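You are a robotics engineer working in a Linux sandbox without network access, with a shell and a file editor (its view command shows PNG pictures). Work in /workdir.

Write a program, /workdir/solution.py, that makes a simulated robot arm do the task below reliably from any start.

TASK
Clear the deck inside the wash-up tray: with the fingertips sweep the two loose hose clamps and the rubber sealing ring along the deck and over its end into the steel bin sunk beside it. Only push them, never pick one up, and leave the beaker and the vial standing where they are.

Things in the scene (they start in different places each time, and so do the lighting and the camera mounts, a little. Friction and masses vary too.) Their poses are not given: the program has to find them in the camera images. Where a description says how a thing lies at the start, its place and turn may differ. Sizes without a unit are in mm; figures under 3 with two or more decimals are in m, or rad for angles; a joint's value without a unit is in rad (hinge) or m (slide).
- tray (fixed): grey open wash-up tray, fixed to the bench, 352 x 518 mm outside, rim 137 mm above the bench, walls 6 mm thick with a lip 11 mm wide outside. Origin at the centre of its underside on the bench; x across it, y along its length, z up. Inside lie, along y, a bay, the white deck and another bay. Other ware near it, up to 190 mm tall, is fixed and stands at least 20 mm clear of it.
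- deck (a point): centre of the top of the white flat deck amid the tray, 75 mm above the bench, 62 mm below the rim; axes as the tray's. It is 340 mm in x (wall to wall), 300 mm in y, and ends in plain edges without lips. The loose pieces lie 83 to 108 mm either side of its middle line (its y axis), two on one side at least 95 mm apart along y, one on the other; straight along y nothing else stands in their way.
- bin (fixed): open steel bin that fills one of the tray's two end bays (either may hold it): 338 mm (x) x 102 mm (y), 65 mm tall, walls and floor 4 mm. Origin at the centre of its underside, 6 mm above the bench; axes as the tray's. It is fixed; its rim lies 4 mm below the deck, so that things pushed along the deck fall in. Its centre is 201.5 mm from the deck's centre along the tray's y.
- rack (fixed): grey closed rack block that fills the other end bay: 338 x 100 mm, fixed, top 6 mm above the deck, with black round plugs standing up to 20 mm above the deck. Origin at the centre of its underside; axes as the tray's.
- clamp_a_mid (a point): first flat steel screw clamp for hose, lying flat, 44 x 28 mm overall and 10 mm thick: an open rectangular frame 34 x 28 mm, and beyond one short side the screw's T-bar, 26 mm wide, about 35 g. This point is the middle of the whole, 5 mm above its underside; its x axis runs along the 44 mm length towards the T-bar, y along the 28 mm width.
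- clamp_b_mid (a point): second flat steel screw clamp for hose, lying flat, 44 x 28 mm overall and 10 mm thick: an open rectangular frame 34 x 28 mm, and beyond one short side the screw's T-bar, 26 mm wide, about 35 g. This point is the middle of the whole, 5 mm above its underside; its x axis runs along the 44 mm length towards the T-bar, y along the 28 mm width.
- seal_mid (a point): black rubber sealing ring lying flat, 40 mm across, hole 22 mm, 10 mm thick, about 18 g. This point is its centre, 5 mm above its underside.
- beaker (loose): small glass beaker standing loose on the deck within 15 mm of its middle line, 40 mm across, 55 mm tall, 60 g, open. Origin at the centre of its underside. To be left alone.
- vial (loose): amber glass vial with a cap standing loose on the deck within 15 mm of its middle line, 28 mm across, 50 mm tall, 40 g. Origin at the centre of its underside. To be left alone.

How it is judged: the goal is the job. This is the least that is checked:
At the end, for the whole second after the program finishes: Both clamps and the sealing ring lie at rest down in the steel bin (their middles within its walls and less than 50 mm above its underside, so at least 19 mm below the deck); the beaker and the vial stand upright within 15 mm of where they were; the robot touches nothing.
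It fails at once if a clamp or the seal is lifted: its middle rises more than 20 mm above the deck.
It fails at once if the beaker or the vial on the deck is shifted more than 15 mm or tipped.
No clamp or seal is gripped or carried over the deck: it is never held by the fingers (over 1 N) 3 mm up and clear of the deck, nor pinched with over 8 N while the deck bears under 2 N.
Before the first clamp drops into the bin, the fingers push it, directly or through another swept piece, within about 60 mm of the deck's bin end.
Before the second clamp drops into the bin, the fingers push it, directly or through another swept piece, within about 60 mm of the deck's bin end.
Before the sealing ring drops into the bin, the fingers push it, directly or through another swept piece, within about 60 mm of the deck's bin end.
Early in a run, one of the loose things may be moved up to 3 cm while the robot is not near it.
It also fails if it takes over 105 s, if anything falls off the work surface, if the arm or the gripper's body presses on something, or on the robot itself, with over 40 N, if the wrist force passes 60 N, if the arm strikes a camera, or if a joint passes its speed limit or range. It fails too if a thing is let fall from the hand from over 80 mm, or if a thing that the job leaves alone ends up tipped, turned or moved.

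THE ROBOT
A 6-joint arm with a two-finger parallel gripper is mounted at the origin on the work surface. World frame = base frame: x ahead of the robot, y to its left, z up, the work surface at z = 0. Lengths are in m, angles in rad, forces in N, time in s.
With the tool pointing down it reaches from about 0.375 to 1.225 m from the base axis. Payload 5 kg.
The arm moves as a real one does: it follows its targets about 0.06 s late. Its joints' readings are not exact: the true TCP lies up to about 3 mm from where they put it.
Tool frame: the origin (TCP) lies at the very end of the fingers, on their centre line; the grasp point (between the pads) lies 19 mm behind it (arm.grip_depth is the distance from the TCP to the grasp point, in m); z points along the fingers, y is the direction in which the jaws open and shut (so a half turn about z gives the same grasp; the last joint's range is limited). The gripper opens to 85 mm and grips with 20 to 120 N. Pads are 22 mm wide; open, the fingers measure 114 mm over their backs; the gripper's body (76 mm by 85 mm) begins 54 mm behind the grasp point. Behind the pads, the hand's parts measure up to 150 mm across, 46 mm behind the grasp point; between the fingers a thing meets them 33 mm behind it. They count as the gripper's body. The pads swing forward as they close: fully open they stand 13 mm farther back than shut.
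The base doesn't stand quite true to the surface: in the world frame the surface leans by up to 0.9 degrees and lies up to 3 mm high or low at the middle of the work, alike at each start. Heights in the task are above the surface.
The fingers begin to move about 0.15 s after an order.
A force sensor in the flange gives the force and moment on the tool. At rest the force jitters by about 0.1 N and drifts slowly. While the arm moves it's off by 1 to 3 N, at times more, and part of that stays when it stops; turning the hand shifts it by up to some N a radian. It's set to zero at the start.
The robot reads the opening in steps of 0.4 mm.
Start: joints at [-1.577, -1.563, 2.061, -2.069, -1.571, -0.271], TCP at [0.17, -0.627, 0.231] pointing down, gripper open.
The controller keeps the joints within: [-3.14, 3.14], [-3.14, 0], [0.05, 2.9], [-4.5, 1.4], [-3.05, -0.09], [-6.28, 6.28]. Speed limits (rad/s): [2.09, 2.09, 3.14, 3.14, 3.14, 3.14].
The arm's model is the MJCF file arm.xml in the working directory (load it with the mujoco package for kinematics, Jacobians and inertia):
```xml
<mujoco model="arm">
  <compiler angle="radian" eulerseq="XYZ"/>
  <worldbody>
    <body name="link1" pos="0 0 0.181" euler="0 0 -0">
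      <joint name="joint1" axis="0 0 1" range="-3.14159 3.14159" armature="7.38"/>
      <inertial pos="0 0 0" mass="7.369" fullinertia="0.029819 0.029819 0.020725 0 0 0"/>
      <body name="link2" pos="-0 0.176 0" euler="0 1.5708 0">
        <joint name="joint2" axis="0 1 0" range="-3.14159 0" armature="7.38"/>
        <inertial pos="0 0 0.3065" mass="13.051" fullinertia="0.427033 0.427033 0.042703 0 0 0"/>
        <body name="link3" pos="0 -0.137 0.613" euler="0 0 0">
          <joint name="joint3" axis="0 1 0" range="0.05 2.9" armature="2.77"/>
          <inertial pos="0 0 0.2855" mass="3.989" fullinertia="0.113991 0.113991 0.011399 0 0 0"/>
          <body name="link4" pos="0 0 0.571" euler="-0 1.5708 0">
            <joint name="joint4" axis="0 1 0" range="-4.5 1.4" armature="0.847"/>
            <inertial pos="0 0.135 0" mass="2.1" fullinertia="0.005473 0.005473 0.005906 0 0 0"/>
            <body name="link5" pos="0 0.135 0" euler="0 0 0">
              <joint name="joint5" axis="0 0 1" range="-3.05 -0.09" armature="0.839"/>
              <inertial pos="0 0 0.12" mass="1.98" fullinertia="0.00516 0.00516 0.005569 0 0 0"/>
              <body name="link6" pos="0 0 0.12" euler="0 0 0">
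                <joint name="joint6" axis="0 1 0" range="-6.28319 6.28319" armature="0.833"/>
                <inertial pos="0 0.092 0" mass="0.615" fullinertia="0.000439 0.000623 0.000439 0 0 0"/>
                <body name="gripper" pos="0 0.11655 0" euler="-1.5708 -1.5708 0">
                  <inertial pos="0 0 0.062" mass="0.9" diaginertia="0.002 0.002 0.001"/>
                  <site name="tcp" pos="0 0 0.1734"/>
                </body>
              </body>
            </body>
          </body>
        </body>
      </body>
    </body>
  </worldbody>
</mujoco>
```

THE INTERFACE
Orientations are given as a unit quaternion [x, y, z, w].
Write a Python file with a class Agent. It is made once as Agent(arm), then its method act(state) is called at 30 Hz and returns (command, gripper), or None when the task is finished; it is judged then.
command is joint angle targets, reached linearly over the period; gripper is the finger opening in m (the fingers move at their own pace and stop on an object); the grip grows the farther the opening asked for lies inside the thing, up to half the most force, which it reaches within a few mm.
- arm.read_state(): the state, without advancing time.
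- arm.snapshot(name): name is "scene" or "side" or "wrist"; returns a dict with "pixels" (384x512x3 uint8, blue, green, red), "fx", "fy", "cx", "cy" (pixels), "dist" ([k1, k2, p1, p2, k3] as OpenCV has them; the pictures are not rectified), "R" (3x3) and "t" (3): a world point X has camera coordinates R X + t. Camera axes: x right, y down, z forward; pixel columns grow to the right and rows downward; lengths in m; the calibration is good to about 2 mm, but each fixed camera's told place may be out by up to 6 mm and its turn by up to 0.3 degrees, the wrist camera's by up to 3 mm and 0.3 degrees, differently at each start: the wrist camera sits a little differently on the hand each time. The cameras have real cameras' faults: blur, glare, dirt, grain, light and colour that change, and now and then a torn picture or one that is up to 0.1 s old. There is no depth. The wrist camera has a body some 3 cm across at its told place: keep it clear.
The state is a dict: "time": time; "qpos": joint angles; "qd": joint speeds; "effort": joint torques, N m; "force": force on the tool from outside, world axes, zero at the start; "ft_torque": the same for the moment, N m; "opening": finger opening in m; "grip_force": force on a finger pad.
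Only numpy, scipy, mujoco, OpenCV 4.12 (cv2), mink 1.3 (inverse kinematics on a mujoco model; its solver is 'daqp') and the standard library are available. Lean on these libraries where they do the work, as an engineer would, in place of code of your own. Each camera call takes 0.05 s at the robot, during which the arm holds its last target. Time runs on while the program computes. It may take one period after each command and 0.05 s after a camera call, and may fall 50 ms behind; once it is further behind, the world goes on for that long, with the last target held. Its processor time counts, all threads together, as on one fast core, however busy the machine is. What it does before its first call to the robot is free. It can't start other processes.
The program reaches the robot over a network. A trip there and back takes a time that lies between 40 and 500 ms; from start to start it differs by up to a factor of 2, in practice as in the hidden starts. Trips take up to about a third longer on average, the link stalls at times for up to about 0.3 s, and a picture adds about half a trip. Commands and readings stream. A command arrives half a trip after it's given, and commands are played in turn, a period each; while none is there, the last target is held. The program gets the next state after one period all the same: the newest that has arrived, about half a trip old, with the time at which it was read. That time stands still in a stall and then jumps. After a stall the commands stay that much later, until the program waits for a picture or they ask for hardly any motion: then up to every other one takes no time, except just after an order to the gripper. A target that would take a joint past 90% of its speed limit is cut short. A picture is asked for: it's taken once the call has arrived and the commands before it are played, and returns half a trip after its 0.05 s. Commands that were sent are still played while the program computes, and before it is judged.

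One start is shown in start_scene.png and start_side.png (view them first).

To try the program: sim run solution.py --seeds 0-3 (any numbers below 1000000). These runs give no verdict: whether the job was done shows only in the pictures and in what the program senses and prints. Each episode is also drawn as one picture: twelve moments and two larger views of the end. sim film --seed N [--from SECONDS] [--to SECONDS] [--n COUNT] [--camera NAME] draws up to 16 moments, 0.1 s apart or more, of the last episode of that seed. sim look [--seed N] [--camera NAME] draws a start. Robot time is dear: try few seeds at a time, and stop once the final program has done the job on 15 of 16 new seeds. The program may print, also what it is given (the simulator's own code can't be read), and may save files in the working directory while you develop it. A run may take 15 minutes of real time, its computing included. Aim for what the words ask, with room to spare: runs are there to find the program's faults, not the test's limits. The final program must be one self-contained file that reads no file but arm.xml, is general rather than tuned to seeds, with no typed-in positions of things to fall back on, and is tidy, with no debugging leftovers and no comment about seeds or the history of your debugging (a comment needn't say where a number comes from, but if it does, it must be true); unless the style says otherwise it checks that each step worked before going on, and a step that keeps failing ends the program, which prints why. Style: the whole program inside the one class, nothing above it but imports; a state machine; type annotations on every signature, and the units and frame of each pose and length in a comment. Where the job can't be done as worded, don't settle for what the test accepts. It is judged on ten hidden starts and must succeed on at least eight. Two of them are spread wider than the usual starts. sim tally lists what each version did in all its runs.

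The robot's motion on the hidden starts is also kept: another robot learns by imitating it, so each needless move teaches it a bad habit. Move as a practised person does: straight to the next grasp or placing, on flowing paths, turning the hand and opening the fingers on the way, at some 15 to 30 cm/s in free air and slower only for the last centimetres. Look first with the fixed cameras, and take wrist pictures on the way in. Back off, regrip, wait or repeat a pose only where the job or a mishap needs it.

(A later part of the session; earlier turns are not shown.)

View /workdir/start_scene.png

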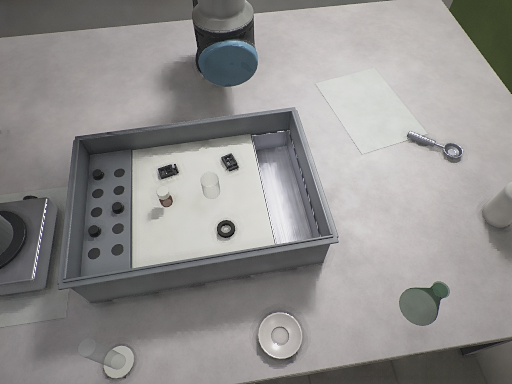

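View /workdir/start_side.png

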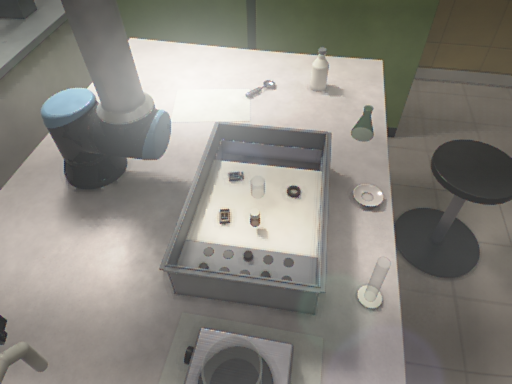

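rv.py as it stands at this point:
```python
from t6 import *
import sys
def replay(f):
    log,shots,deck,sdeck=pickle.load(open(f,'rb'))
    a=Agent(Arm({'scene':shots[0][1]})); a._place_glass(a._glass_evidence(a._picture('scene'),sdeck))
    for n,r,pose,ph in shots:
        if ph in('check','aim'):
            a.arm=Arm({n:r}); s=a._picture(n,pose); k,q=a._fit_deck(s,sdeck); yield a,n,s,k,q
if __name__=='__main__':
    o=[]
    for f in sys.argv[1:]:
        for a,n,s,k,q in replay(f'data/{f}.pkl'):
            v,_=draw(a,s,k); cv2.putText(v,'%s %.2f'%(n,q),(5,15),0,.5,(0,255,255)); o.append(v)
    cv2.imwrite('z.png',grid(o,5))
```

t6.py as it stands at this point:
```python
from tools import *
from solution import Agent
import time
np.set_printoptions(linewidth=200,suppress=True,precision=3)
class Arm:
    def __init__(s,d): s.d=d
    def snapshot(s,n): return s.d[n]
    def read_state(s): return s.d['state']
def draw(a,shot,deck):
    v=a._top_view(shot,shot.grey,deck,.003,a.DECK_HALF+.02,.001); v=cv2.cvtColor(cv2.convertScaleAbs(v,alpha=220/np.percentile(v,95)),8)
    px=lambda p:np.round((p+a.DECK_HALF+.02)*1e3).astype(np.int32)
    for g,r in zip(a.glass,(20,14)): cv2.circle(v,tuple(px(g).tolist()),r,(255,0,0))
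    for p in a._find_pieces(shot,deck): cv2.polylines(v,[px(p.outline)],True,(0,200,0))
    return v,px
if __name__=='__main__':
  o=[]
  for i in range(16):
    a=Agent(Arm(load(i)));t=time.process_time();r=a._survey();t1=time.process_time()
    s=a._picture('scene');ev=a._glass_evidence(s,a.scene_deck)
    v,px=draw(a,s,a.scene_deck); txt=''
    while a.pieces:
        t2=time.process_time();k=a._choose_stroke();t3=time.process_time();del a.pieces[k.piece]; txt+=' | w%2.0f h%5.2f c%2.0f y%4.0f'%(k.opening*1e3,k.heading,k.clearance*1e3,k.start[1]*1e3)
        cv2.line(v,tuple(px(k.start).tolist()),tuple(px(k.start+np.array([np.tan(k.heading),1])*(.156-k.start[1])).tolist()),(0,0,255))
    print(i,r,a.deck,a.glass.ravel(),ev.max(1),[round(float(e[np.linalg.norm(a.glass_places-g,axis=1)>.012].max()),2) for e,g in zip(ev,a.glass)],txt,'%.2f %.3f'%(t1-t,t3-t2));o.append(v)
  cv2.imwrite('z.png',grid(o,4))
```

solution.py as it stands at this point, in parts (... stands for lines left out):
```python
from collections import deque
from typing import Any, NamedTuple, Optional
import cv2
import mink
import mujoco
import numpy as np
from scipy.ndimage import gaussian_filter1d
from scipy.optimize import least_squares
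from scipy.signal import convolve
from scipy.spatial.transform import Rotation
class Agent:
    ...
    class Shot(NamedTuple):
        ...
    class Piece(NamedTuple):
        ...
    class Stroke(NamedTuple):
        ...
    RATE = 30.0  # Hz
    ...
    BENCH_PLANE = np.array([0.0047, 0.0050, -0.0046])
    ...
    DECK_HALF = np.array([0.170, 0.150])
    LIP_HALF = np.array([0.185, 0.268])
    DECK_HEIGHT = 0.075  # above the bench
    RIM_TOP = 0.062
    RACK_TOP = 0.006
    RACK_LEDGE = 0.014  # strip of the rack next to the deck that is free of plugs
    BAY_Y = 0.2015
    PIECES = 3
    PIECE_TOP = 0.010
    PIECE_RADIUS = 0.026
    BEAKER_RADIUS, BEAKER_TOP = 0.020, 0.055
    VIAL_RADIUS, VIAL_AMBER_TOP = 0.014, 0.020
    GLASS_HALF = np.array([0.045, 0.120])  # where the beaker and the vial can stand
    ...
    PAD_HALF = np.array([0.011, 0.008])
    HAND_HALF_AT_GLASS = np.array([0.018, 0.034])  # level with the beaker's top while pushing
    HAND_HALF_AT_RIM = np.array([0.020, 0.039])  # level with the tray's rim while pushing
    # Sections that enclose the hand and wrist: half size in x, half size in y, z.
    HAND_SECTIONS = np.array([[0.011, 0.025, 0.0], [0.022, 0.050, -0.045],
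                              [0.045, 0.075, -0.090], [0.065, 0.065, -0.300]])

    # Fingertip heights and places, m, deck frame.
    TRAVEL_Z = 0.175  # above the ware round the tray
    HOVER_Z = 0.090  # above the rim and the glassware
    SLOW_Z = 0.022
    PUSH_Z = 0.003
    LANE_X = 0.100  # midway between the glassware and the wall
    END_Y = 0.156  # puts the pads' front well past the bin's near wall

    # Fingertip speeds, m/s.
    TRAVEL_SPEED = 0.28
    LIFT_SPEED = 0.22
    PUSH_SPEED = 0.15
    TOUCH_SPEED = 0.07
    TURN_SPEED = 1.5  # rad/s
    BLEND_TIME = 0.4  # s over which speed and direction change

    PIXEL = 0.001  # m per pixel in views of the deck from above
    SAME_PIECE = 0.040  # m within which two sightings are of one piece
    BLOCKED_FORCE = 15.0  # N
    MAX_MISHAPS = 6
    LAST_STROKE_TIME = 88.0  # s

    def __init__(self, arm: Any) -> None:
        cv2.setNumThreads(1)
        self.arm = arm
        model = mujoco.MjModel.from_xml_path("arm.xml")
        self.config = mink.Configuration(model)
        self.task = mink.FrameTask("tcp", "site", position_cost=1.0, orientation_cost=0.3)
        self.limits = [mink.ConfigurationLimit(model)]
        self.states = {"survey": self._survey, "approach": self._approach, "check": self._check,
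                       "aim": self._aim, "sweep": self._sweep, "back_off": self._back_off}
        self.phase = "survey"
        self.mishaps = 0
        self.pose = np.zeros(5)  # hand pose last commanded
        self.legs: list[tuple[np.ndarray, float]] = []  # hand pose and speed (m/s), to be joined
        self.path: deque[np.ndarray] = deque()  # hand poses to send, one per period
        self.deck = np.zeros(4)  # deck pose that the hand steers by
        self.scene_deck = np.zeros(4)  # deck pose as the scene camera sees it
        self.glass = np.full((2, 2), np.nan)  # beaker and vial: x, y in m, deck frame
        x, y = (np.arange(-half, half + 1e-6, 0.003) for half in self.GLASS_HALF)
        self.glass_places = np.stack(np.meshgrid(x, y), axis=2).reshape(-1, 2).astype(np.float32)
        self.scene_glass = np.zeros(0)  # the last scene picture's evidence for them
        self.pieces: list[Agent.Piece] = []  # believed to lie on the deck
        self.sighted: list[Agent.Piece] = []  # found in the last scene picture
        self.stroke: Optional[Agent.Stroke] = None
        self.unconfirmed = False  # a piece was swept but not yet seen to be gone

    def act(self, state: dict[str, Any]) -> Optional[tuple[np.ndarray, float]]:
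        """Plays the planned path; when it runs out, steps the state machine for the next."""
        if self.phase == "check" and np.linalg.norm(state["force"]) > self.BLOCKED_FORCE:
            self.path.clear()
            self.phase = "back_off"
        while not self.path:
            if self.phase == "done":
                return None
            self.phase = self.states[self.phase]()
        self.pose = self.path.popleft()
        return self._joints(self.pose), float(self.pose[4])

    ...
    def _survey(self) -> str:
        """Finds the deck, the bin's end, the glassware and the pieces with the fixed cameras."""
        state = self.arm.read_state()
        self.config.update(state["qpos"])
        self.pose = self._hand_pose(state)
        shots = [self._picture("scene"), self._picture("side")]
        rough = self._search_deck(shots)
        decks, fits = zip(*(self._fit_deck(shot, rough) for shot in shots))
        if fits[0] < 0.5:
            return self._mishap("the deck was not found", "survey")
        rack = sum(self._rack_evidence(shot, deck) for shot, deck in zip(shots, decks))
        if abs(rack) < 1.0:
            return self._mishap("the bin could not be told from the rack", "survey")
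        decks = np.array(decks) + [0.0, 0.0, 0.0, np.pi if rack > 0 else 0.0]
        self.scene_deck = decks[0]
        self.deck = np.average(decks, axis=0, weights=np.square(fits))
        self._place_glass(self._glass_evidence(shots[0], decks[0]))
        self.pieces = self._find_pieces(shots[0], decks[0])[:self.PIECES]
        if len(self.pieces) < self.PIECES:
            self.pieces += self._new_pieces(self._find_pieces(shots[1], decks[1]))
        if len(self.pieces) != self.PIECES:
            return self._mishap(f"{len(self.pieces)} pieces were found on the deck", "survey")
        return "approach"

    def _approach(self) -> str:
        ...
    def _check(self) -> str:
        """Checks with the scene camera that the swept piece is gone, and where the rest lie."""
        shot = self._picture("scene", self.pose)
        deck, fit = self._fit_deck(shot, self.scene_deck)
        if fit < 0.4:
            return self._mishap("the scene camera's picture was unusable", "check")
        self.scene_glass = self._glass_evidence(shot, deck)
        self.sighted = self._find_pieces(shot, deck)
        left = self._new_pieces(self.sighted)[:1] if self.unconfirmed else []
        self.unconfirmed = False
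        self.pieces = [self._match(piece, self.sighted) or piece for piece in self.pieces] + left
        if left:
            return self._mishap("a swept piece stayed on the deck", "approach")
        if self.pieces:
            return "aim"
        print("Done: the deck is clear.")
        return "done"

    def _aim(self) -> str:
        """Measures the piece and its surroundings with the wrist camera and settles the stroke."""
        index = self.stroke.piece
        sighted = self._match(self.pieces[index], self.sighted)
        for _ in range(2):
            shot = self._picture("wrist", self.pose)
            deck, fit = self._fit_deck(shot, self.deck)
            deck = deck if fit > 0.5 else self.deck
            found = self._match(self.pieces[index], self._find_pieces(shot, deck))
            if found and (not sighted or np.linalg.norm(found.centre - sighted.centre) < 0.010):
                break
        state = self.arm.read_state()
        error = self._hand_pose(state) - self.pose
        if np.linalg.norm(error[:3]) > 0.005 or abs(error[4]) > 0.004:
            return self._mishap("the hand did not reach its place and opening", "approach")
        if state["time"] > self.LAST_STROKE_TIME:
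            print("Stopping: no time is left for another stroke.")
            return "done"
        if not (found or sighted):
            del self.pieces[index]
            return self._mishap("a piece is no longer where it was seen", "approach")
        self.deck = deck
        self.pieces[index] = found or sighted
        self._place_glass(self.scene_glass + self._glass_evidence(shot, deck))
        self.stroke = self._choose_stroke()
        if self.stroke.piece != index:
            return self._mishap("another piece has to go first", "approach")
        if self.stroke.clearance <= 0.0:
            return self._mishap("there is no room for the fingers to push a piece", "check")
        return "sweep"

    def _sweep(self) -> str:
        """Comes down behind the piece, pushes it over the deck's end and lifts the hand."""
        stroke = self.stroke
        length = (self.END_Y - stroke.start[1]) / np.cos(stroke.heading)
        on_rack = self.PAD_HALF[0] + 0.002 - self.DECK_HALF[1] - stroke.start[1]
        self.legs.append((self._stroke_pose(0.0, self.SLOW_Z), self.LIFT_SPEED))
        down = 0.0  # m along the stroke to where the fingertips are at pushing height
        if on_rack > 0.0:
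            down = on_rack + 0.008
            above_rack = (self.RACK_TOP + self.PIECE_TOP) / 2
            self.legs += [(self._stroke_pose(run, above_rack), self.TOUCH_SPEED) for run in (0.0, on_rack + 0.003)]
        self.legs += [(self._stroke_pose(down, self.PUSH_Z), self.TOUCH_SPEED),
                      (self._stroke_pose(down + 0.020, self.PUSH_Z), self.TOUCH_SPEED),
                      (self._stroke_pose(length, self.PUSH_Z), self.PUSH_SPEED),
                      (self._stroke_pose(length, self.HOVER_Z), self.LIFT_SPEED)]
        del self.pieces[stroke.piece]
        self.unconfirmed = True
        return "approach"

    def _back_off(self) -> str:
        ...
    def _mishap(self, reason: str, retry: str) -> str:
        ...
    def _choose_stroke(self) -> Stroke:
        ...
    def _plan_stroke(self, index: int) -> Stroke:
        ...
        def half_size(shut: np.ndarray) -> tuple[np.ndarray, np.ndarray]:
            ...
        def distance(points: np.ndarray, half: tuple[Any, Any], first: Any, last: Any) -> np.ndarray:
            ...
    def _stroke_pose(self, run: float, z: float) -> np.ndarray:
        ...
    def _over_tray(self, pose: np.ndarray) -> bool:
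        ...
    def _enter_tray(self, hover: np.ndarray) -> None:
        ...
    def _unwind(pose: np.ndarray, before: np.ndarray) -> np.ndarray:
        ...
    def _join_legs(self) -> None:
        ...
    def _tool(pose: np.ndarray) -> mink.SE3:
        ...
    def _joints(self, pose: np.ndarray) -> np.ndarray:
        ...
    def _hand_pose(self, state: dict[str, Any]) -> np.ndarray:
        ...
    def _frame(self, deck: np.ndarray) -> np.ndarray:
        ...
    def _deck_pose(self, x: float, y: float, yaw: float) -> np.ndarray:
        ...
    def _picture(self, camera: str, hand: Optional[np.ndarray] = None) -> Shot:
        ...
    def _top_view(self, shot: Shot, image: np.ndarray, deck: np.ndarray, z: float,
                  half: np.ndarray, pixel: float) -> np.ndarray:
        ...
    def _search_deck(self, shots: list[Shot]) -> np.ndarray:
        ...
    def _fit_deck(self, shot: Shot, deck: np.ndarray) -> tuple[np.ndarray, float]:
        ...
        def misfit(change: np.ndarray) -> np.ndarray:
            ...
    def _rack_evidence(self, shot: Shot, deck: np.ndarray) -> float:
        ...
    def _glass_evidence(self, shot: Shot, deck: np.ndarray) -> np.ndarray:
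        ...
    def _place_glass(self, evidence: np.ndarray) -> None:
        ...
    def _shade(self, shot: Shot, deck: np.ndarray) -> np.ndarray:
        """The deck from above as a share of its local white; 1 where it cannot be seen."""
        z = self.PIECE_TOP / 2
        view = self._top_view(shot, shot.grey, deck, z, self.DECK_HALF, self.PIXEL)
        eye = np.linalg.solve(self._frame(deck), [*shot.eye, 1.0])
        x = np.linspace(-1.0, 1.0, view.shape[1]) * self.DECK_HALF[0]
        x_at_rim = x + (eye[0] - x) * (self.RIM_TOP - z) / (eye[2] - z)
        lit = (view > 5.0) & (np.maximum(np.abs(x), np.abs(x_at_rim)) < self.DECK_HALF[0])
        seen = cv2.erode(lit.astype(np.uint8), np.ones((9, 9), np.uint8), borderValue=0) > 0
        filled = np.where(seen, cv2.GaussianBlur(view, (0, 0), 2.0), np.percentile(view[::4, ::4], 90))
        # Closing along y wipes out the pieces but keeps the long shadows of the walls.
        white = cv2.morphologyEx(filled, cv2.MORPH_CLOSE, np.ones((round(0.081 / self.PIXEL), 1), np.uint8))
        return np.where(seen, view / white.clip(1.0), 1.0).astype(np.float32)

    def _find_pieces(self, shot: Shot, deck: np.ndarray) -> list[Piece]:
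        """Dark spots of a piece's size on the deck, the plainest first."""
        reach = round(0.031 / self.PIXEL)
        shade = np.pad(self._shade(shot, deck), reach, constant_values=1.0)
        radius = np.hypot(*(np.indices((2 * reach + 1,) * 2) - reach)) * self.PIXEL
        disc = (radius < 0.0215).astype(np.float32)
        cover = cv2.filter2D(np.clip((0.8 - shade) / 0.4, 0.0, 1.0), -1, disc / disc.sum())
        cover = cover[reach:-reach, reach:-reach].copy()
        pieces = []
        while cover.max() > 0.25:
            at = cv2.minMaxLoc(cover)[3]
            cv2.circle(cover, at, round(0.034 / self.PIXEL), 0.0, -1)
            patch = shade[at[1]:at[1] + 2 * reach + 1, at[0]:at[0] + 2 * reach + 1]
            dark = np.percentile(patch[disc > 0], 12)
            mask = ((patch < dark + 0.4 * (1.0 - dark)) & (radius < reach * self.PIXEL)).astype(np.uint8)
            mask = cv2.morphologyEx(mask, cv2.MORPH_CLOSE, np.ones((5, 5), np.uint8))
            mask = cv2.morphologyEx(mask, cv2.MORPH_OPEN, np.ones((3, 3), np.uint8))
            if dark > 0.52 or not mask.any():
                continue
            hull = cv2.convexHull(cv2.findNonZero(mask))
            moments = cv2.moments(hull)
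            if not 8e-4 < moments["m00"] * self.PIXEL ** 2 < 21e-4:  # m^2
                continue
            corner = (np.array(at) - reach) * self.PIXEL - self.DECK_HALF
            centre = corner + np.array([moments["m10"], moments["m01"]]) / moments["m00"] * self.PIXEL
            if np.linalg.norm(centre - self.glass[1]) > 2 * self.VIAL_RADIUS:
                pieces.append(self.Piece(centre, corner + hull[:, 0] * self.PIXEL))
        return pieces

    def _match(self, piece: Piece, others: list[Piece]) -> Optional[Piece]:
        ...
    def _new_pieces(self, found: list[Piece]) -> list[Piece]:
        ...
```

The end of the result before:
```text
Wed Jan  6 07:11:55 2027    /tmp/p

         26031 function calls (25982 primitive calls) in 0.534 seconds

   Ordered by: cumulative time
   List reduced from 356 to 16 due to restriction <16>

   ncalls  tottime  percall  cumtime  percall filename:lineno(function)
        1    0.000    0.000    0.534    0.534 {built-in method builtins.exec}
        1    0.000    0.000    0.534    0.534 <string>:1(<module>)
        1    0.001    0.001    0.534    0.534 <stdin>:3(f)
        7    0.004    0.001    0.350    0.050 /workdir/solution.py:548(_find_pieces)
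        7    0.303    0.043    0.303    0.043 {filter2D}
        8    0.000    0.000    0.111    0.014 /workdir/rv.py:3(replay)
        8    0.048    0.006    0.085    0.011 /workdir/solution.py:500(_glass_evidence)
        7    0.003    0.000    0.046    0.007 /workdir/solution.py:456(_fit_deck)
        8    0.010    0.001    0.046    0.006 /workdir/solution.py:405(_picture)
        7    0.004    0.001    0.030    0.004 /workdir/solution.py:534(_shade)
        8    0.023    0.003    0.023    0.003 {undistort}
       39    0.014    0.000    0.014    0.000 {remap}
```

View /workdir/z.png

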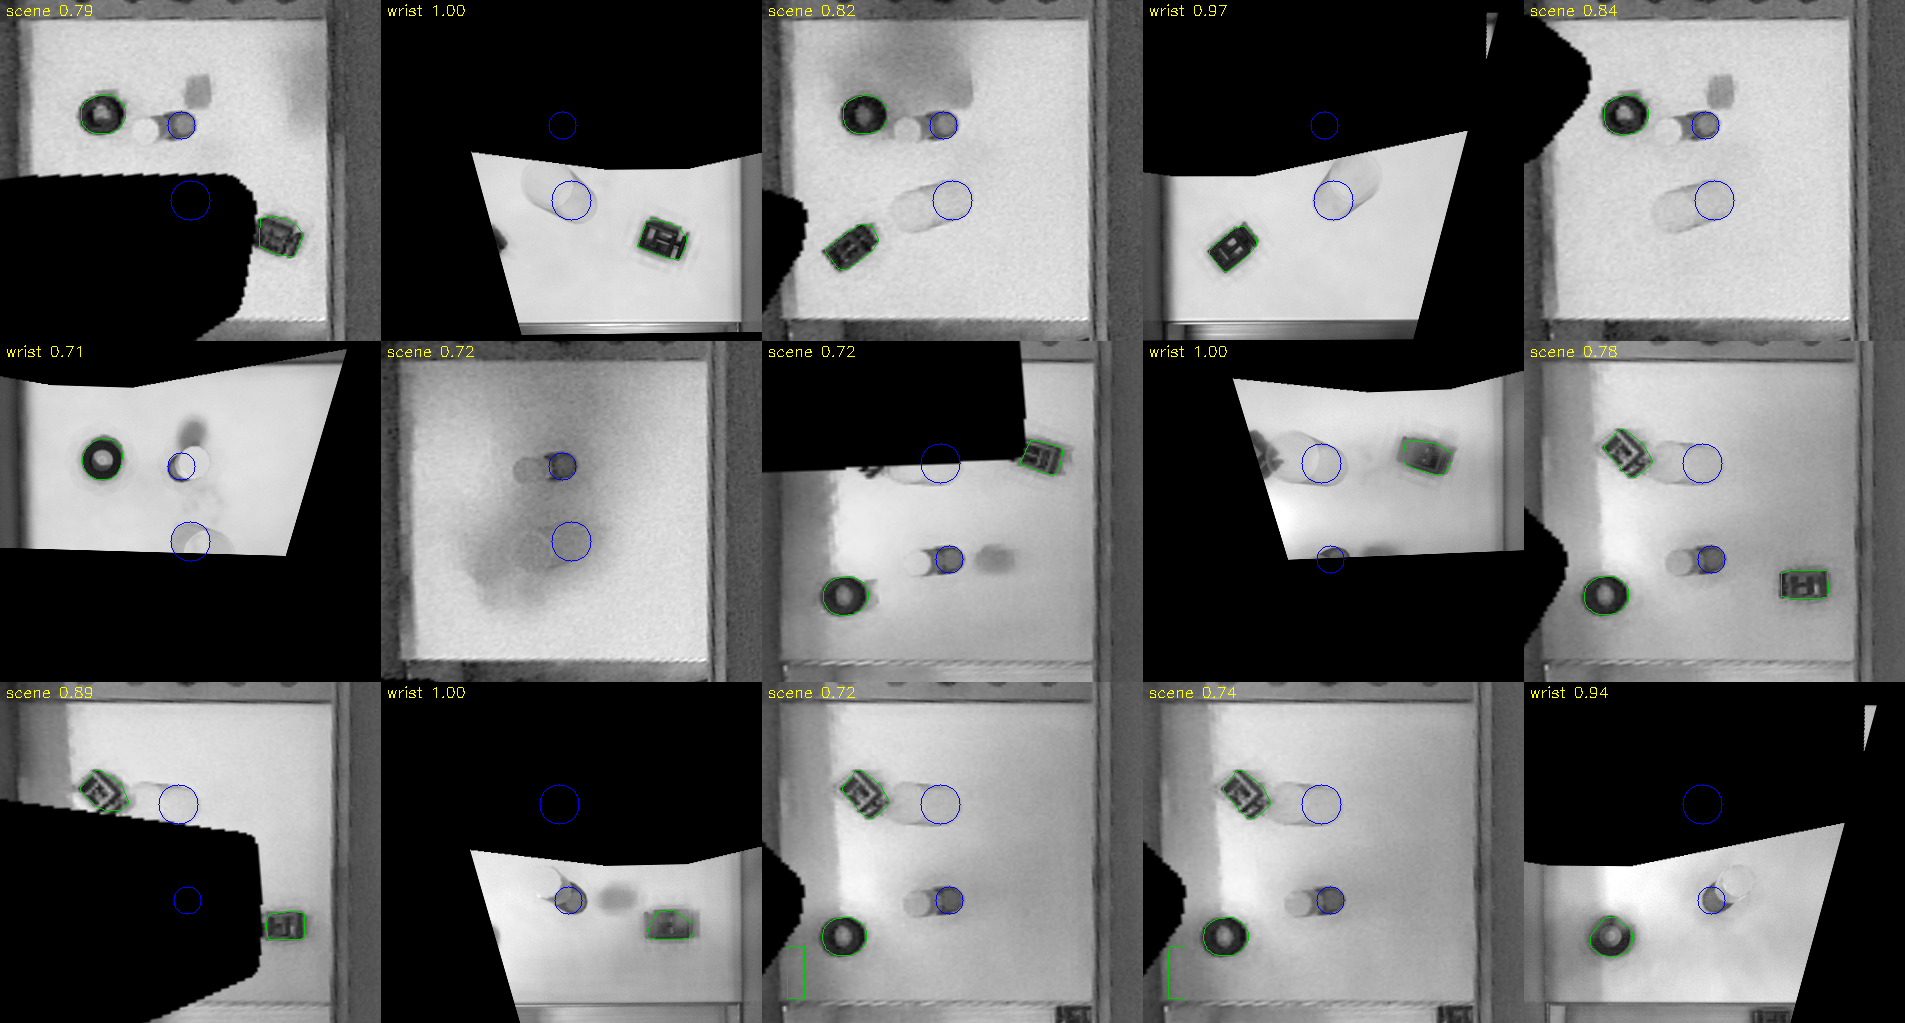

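```bash
cd /workdir; cat > ed.py <<'E'
class Ed:
    def __init__(s): s.s=open('solution.py').read()
    def rep(s,a,b):
        assert s.s.count(a)==1,(s.s.count(a),a); s.s=s.s.replace(a,b)
    def save(s): open('solution.py','w').write(s.s); open('dev.py','w').write(s.s+open('dev_tail.py').read())
E
python - <<'E'
from ed import Ed
e=Ed();rep=e.rep
rep('''        if self.phase == "check" and np.linalg.norm(state["force"]) > self.BLOCKED_FORCE:
''','''        self.force_zero += (state["force"] - self.force_zero) / (self.ZERO_TIME * self.RATE)
        if self.phase == "check" and np.linalg.norm(state["force"] - self.force_zero) > self.BLOCKED_FORCE:
''')
rep('''    BLOCKED_FORCE = 15.0  # N
''','''    PLAIN_SHADE, FAINT_SHADE = 0.52, 0.68  # how dark a piece is, at most, as a share of the white
    BLOCKED_FORCE = 15.0  # N
    ZERO_TIME = 0.6  # s in which the force's zero follows the sensor's shift as the hand turns
''')
rep('''        self.mishaps = 0
''','''        self.mishaps = 0
        self.force_zero = np.zeros(3)  # N, world
''')
rep('''        self.pieces = self._find_pieces(shots[0], decks[0])[:self.PIECES]
        if len(self.pieces) < self.PIECES:
            self.pieces += self._new_pieces(self._find_pieces(shots[1], decks[1]))
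        if len(self.pieces) != self.PIECES:
            return self._mishap(f"{len(self.pieces)} pieces were found on the deck", "survey")
        return "approach"
''','''        self.pieces = []
        for darkness in (self.PLAIN_SHADE, self.FAINT_SHADE):
            for shot, deck in zip(shots, decks):
                self.pieces += self._new_pieces(self._find_pieces(shot, deck, darkness))
                if len(self.pieces) >= self.PIECES:
                    del self.pieces[self.PIECES:]
                    return "approach"
        return self._mishap(f"only {len(self.pieces)} pieces were found on the deck", "survey")
''')
rep("self.sighted = self._find_pieces(shot, deck)","self.sighted = self._find_pieces(shot, deck, self.PLAIN_SHADE)")
rep("self._find_pieces(shot, deck))\n            if found","self._find_pieces(shot, deck, self.FAINT_SHADE))\n            if found")
rep('''deck: np.ndarray) -> list[Piece]:
        """Dark spots of a piece's size on the deck, the plainest first."""''','''deck: np.ndarray, darkness: float) -> list[Piece]:
        """Spots of a piece's size on the deck whose shade gets down to darkness, the plainest first."""''')
rep('''        disc = (radius < 0.0215).astype(np.float32)
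        cover = cv2.filter2D(np.clip((0.8 - shade) / 0.4, 0.0, 1.0), -1, disc / disc.sum())
''','''        cover = cv2.blur(np.clip((0.85 - shade) / 0.4, 0.0, 1.0), (round(0.039 / self.PIXEL),) * 2)
''')
rep("patch[disc > 0]","patch[radius < 0.022]")
rep("dark > 0.52","dark > darkness")
rep('''            if not 8e-4 < moments["m00"] * self.PIXEL ** 2 < 21e-4:  # m^2
''','''            area, width = moments["m00"] * self.PIXEL ** 2, min(cv2.minAreaRect(hull)[1]) * self.PIXEL
            if not (8e-4 < area < 21e-4 and width > 0.021):  # m^2, m
''')
rep('''        filled = np.where(seen, cv2.GaussianBlur(view, (0, 0), 2.0), np.percentile(view[::4, ::4], 90))
''','''        dim = 0.7 * np.percentile(view[::4, ::4], 90)  # lighter than a piece, about as dark as a shadow
        filled = np.where(seen, cv2.GaussianBlur(view, (0, 0), 2.0), dim)
''')
rep("(self._stroke_pose(length, self.HOVER_Z), self.LIFT_SPEED)]","(self._stroke_pose(length - 0.020, self.CLEAR_Z), self.LIFT_SPEED)]")
rep("    HOVER_Z = 0.090  # above the rim and the glassware\n","    HOVER_Z = 0.090  # for the wrist camera's picture\n    CLEAR_Z = 0.078  # above the rim and the glassware\n")
e.save()
E
sed -i 's/a._find_pieces(shot,deck)/a._find_pieces(shot,deck,.68 if shot.eye[2]<.6 else .52)/' t6.py; python t6.py | cut -c1-20,100-; python rv.py r_5206_868 r_5646_-373; sim run dev.py --seeds 16-19
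```

View /workdir/z.png

```text
0 approach [ 0.552 -| w22 h-0.04 c12 y -70 | w22 h 0.00 c11 y  15 | w22 h 0.00 c12 y-105 0.19 0.004
1 approach [0.519 0.2 h-0.04 c12 y -40 | w22 h 0.02 c12 y  33 | w22 h 0.00 c12 y-103 0.18 0.004
2 approach [ 0.597 -| w22 h 0.00 c12 y-109 | w22 h 0.02 c12 y  26 | w22 h 0.02 c12 y-107 0.18 0.006
3 approach [ 0.593 -| w22 h 0.00 c12 y -10 | w22 h 0.02 c12 y  18 | w22 h 0.02 c12 y-115 0.19 0.004
4 approach [0.546 0.2 h 0.00 c12 y -76 | w22 h 0.02 c12 y  12 | w22 h 0.02 c12 y-100 0.19 0.005
5 approach [ 0.519  | w22 h 0.02 c12 y  23 | w22 h 0.00 c12 y  31 | w22 h-0.04 c12 y -98 0.20 0.004
6 approach [ 0.567 -| w22 h 0.04 c12 y -98 | w22 h 0.00 c12 y  41 | w22 h-0.04 c11 y-105 0.19 0.004
7 approach [0.606 0. h-0.04 c12 y -57 | w22 h 0.00 c12 y  24 | w22 h 0.04 c12 y-118 0.19 0.004
8 approach [ 0.566 -| w22 h 0.04 c12 y -66 | w22 h-0.02 c12 y  28 | w22 h 0.00 c12 y-101 0.19 0.004
9 approach [0.587 0.2 h 0.00 c12 y  39 | w22 h-0.02 c12 y  17 | w22 h-0.04 c12 y-100 0.19 0.004
10 approach [0.531 022 h 0.00 c12 y -12 | w22 h 0.02 c12 y  15 | w22 h 0.04 c12 y -99 0.18 0.005
11 approach [ 0.521 | w22 h 0.04 c12 y -33 | w22 h 0.00 c12 y  34 | w22 h 0.00 c12 y-124 0.19 0.004
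12 approach [ 0.573  | w22 h 0.00 c12 y-121 | w22 h 0.00 c12 y  31 | w22 h 0.04 c12 y-108 0.17 0.004
13 approach [0.593 022 h 0.00 c12 y-128 | w22 h 0.00 c12 y  20 | w22 h 0.00 c12 y-128 0.18 0.005
14 approach [ 0.538  | w22 h 0.00 c12 y -37 | w22 h-0.02 c12 y  49 | w22 h-0.02 c12 y-116 0.17 0.004
15 approach [ 0.543  | w22 h 0.00 c12 y -53 | w22 h 0.00 c12 y  28 | w22 h-0.04 c12 y-134 0.20 0.006
seed 16: ran (19.74 s, 0.05 s of it while the program computed)
  peaks (forces smoothed over 0.04 s; joint_speed as a share of its limit): {'wrist_N': 4.03, 'joint_speed': 0.25}
  printed:
      0.7 survey>approach cpu0.63 [[90, 49], [104, -67], [-89, -13]] [  9 -72  -3  63]
      4.4 check>aim cpu0.05 [[90, 49], [104, -67], [-89, -13]] [  9 -72  -3  63]
      4.7 aim>sweep cpu0.09 [[90, 49], [104, -67], [-91, -13]] [  9 -72  -3  63] [-7. -4. -0. -5.] w22 h-0.02 c12
      9.1 check>aim cpu0.07 [[89, 50], [104, -67]] [  9 -72  -3  63]
      9.5 aim>sweep cpu0.10 [[91, 50], [104, -67]] [  9 -72  -3  63] [ -5.  -4.  -0. -10.] w22 h0.02 c12
     13.2 check>aim cpu0.07 [[104, -67]] [  9 -72  -3  63]
     13.6 aim>sweep cpu0.07 [[106, -68]] [  9 -72  -3  63] [ -5.  -4.  -0. -13.] w22 h0.00 c12
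    Done: the deck is clear.
     17.3 check>done cpu0.03 [] [  9 -72  -3  63]
    saved r_6215_-901
seed 17: ran (19.37 s, 0.05 s of it while the program computed)
  peaks (forces smoothed over 0.04 s; joint_speed as a share of its limit): {'wrist_N': 4.09, 'joint_speed': 0.32}
  printed:
      0.7 survey>approach cpu0.64 [[-83, -57], [-93, 49], [93, 10]] [ -3 -75  -6  84]
      3.9 check>aim cpu0.04 [[-83, -57], [-95, 49], [92, 10]] [ -3 -75  -6  84]
      4.3 aim>sweep cpu0.06 [[-83, -57], [-95, 49], [95, 10]] [ -3 -75  -6  84] [ -8.   0.  -0. -10.] w22 h0.00 c12
      8.4 check>aim cpu0.07 [[-86, -57], [-95, 49]] [ -3 -75  -6  84]
      8.8 aim>sweep cpu0.08 [[-86, -57], [-101, 47]] [ -3 -75  -9  84] [  1.  -0.   0. -14.] w22 h0.00 c12
     12.6 check>aim cpu0.06 [[-84, -57]] [ -3 -75  -9  84]
     13.0 aim>sweep cpu0.22 [[-90, -59]] [ -9 -78  -6  84] [  2.  -0.   0. -11.] w22 h-0.02 c12
    Done: the deck is clear.
     16.7 check>done cpu0.03 [] [ -9 -78  -6  84]
    saved r_5250_-1510
seed 18: ran (22.42 s, 0.05 s of it while the program computed)
  peaks (forces smoothed over 0.04 s; joint_speed as a share of its limit): {'wrist_N': 4.55, 'joint_speed': 0.3}
  printed:
      1.1 survey>approach cpu0.62 [[-93, 73], [97, 50], [-86, -54]] [ -6  75  -6 -60]
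      5.4 check>aim cpu0.05 [[-93, 73], [98, 51], [-85, -54]] [ -6  75  -6 -60]
      6.0 aim>sweep cpu0.05 [[-93, 73], [103, 43], [-85, -54]] [ -3  72  -6 -60] [-12.   3.  -0.  -1.] w22 h0.00 c12
     10.0 check>aim cpu0.07 [[-94, 73], [-86, -53]] [ -3  72  -6 -60]
     10.6 aim>sweep cpu0.06 [[-92, 75], [-86, -53]] [ -6  78  -6 -60] [-9. -8. -0. -9.] w22 h-0.02 c12
     14.4 check>aim cpu0.06 [[-86, -53]] [ -6  78  -6 -60]
     15.1 aim>sweep cpu0.05 [[-85, -52]] [ -3  75  -6 -60] [ -8.  -8.  -0. -12.] w22 h-0.04 c12
    Done: the deck is clear.
     19.0 check>done cpu0.05 [] [ -3  75  -6 -60]
    saved r_5562_722
seed 19: ran (20.67 s, 0.05 s of it while the program computed)
  peaks (forces smoothed over 0.04 s; joint_speed as a share of its limit): {'wrist_N': 4.51, 'joint_speed': 0.27}
  printed:
      0.9 survey>approach cpu0.61 [[-99, 77], [-94, -61], [85, 48]] [ -3 -42   0  36]
      4.7 check>aim cpu0.06 [[-99, 77], [-94, -61], [85, 48]] [ -3 -42   0  36]
      5.3 aim>sweep cpu0.04 [[-99, 77], [-94, -61], [87, 48]] [ -3 -42   3  33] [ -2.  -1.  -0. -10.] w22 h0.04 c12
      9.1 check>aim cpu0.07 [[-100, 77], [-95, -61]] [ -3 -42   3  33]
      9.6 aim>sweep cpu0.07 [[-98, 80], [-95, -61]] [ -3 -42   0  36] [ -1.  -5.  -0. -15.] w22 h0.00 c12
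     13.3 check>aim cpu0.05 [[-95, -61]] [ -3 -42   0  36]
     13.8 aim>sweep cpu0.08 [[-93, -62]] [ -3 -42   0  36] [  0.  -3.  -0. -21.] w22 h-0.02 c12
    Done: the deck is clear.
     17.7 check>done cpu0.05 [] [ -3 -42   0  36]
    saved r_6011_-508
seed 16 drawn, picture: /workdir/pics/film_30_16.png
seed 17 drawn, picture: /workdir/pics/film_30_17.png
seed 18 drawn, picture: /workdir/pics/film_30_18.png
seed 19 drawn, picture: /workdir/pics/film_30_19.png
4 run
```

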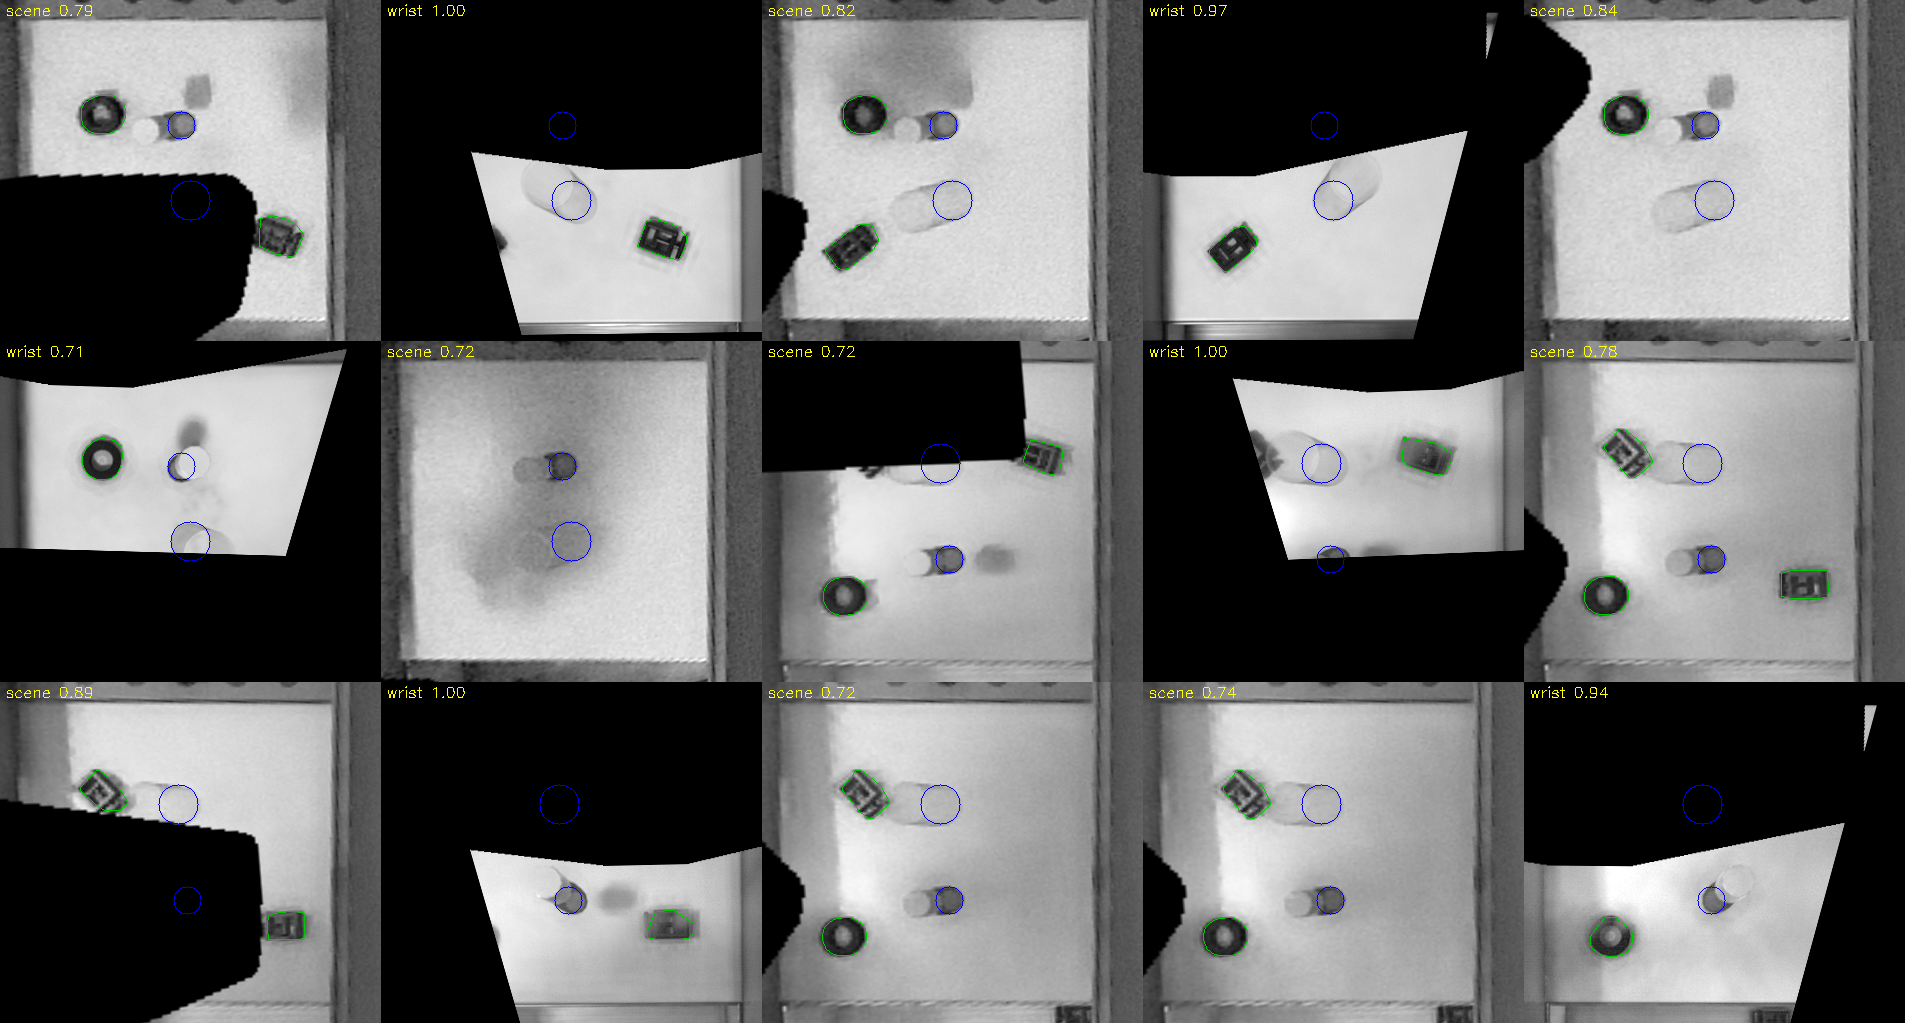

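```bash
cd /workdir; cat > endv.py <<'E'
from t6 import *
import sys
o=[]
for f in sys.argv[1:]:
    log,shots,deck,sdeck=pickle.load(open(f'data/{f}.pkl','rb'))
    G=[]
    for r in (shots[0],shots[-4]):
        a=Agent(Arm({'scene':r[1]})); s=a._picture('scene'); a._place_glass(a._glass_evidence(s,sdeck)); G.append(a.glass.copy())
        v=a._top_view(s,s.grey,sdeck,0,np.array([.17,.255]),.0017); o.append(cv2.resize(cv2.cvtColor(cv2.convertScaleAbs(v,alpha=220/np.percentile(v,95)),8),(160,240)))
    T=np.array([l[2] for l in log]);F=np.array([l[3] for l in log]); z=T[:,2]-.075-np.c_[T[:,:2],np.ones(len(T))]@a.BENCH_PLANE
    print(f,'glass shift',((G[1]-G[0])*1e3).round().ravel(),'min z %.1f'%(z.min()*1e3))
    W=[cv2.convertScaleAbs(r[1]['pixels'][:240],alpha=230/np.percentile(r[1]['pixels'],97)) for r in (shots[-3],shots[-1])]
    o[-2:]=[np.hstack(o[-2:]+W)]
cv2.imwrite('z.png',np.vstack(o))
E
python endv.py r_6215_-901 r_5250_-1510 r_5562_722 r_6011_-508; sim film --seed 17 --from 13.4 --to 16.4 --n 16 --camera wrist
```

View /workdir/z.png

```text
r_6215_-901 glass shift [-3.  3.  0.  0.] min z 2.9
r_5250_-1510 glass shift [3. 0. 0. 0.] min z 2.9
r_5562_722 glass shift [ 3.  0.  0. -3.] min z 2.9
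r_6011_-508 glass shift [0. 0. 0. 0.] min z 2.9
picture: /workdir/pics/part_0_17.png
```

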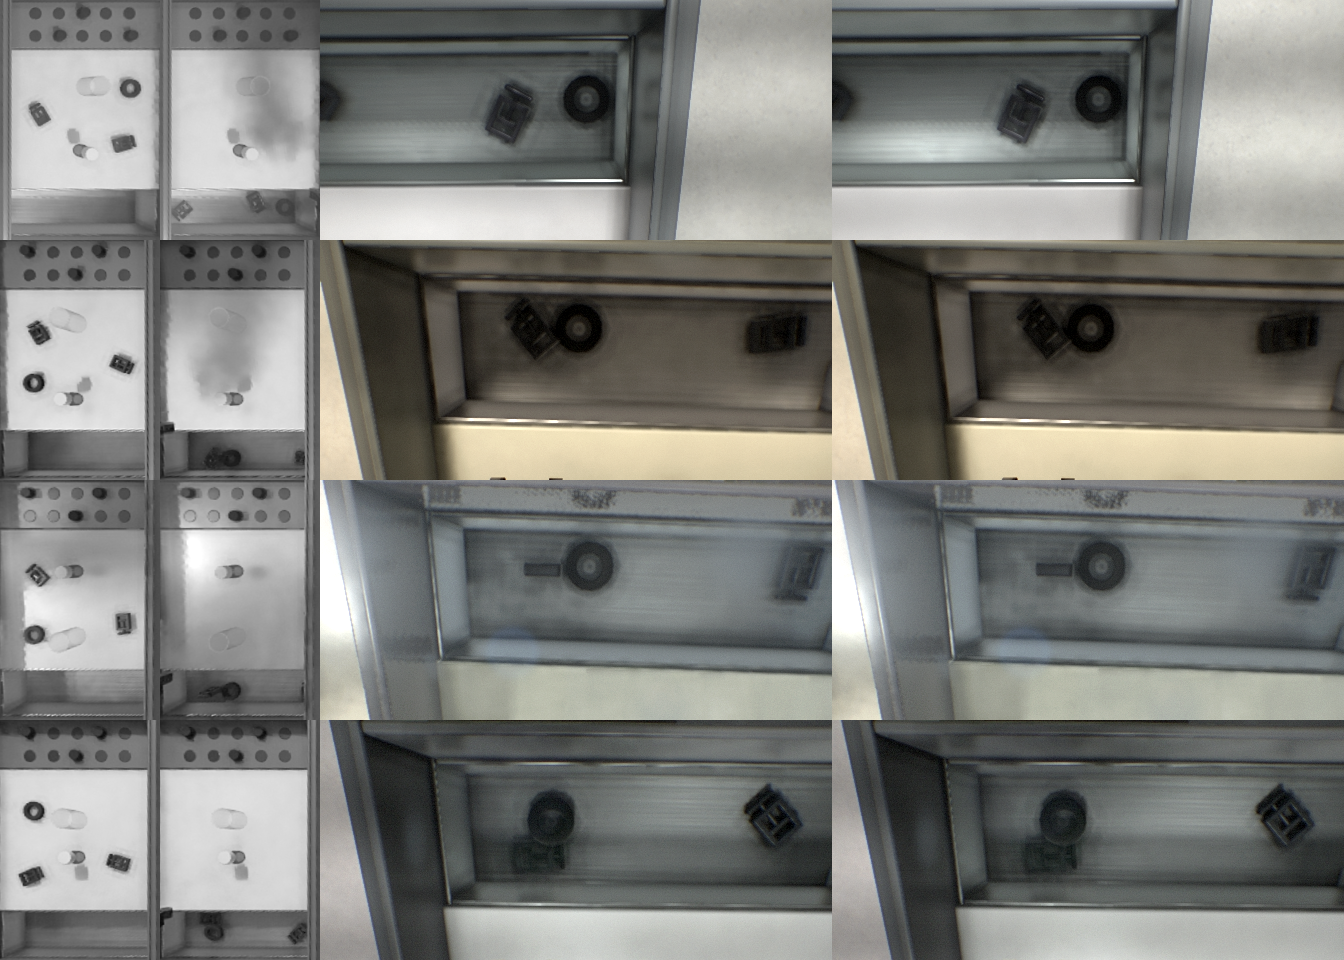

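View /workdir/pics/part_0_17.png

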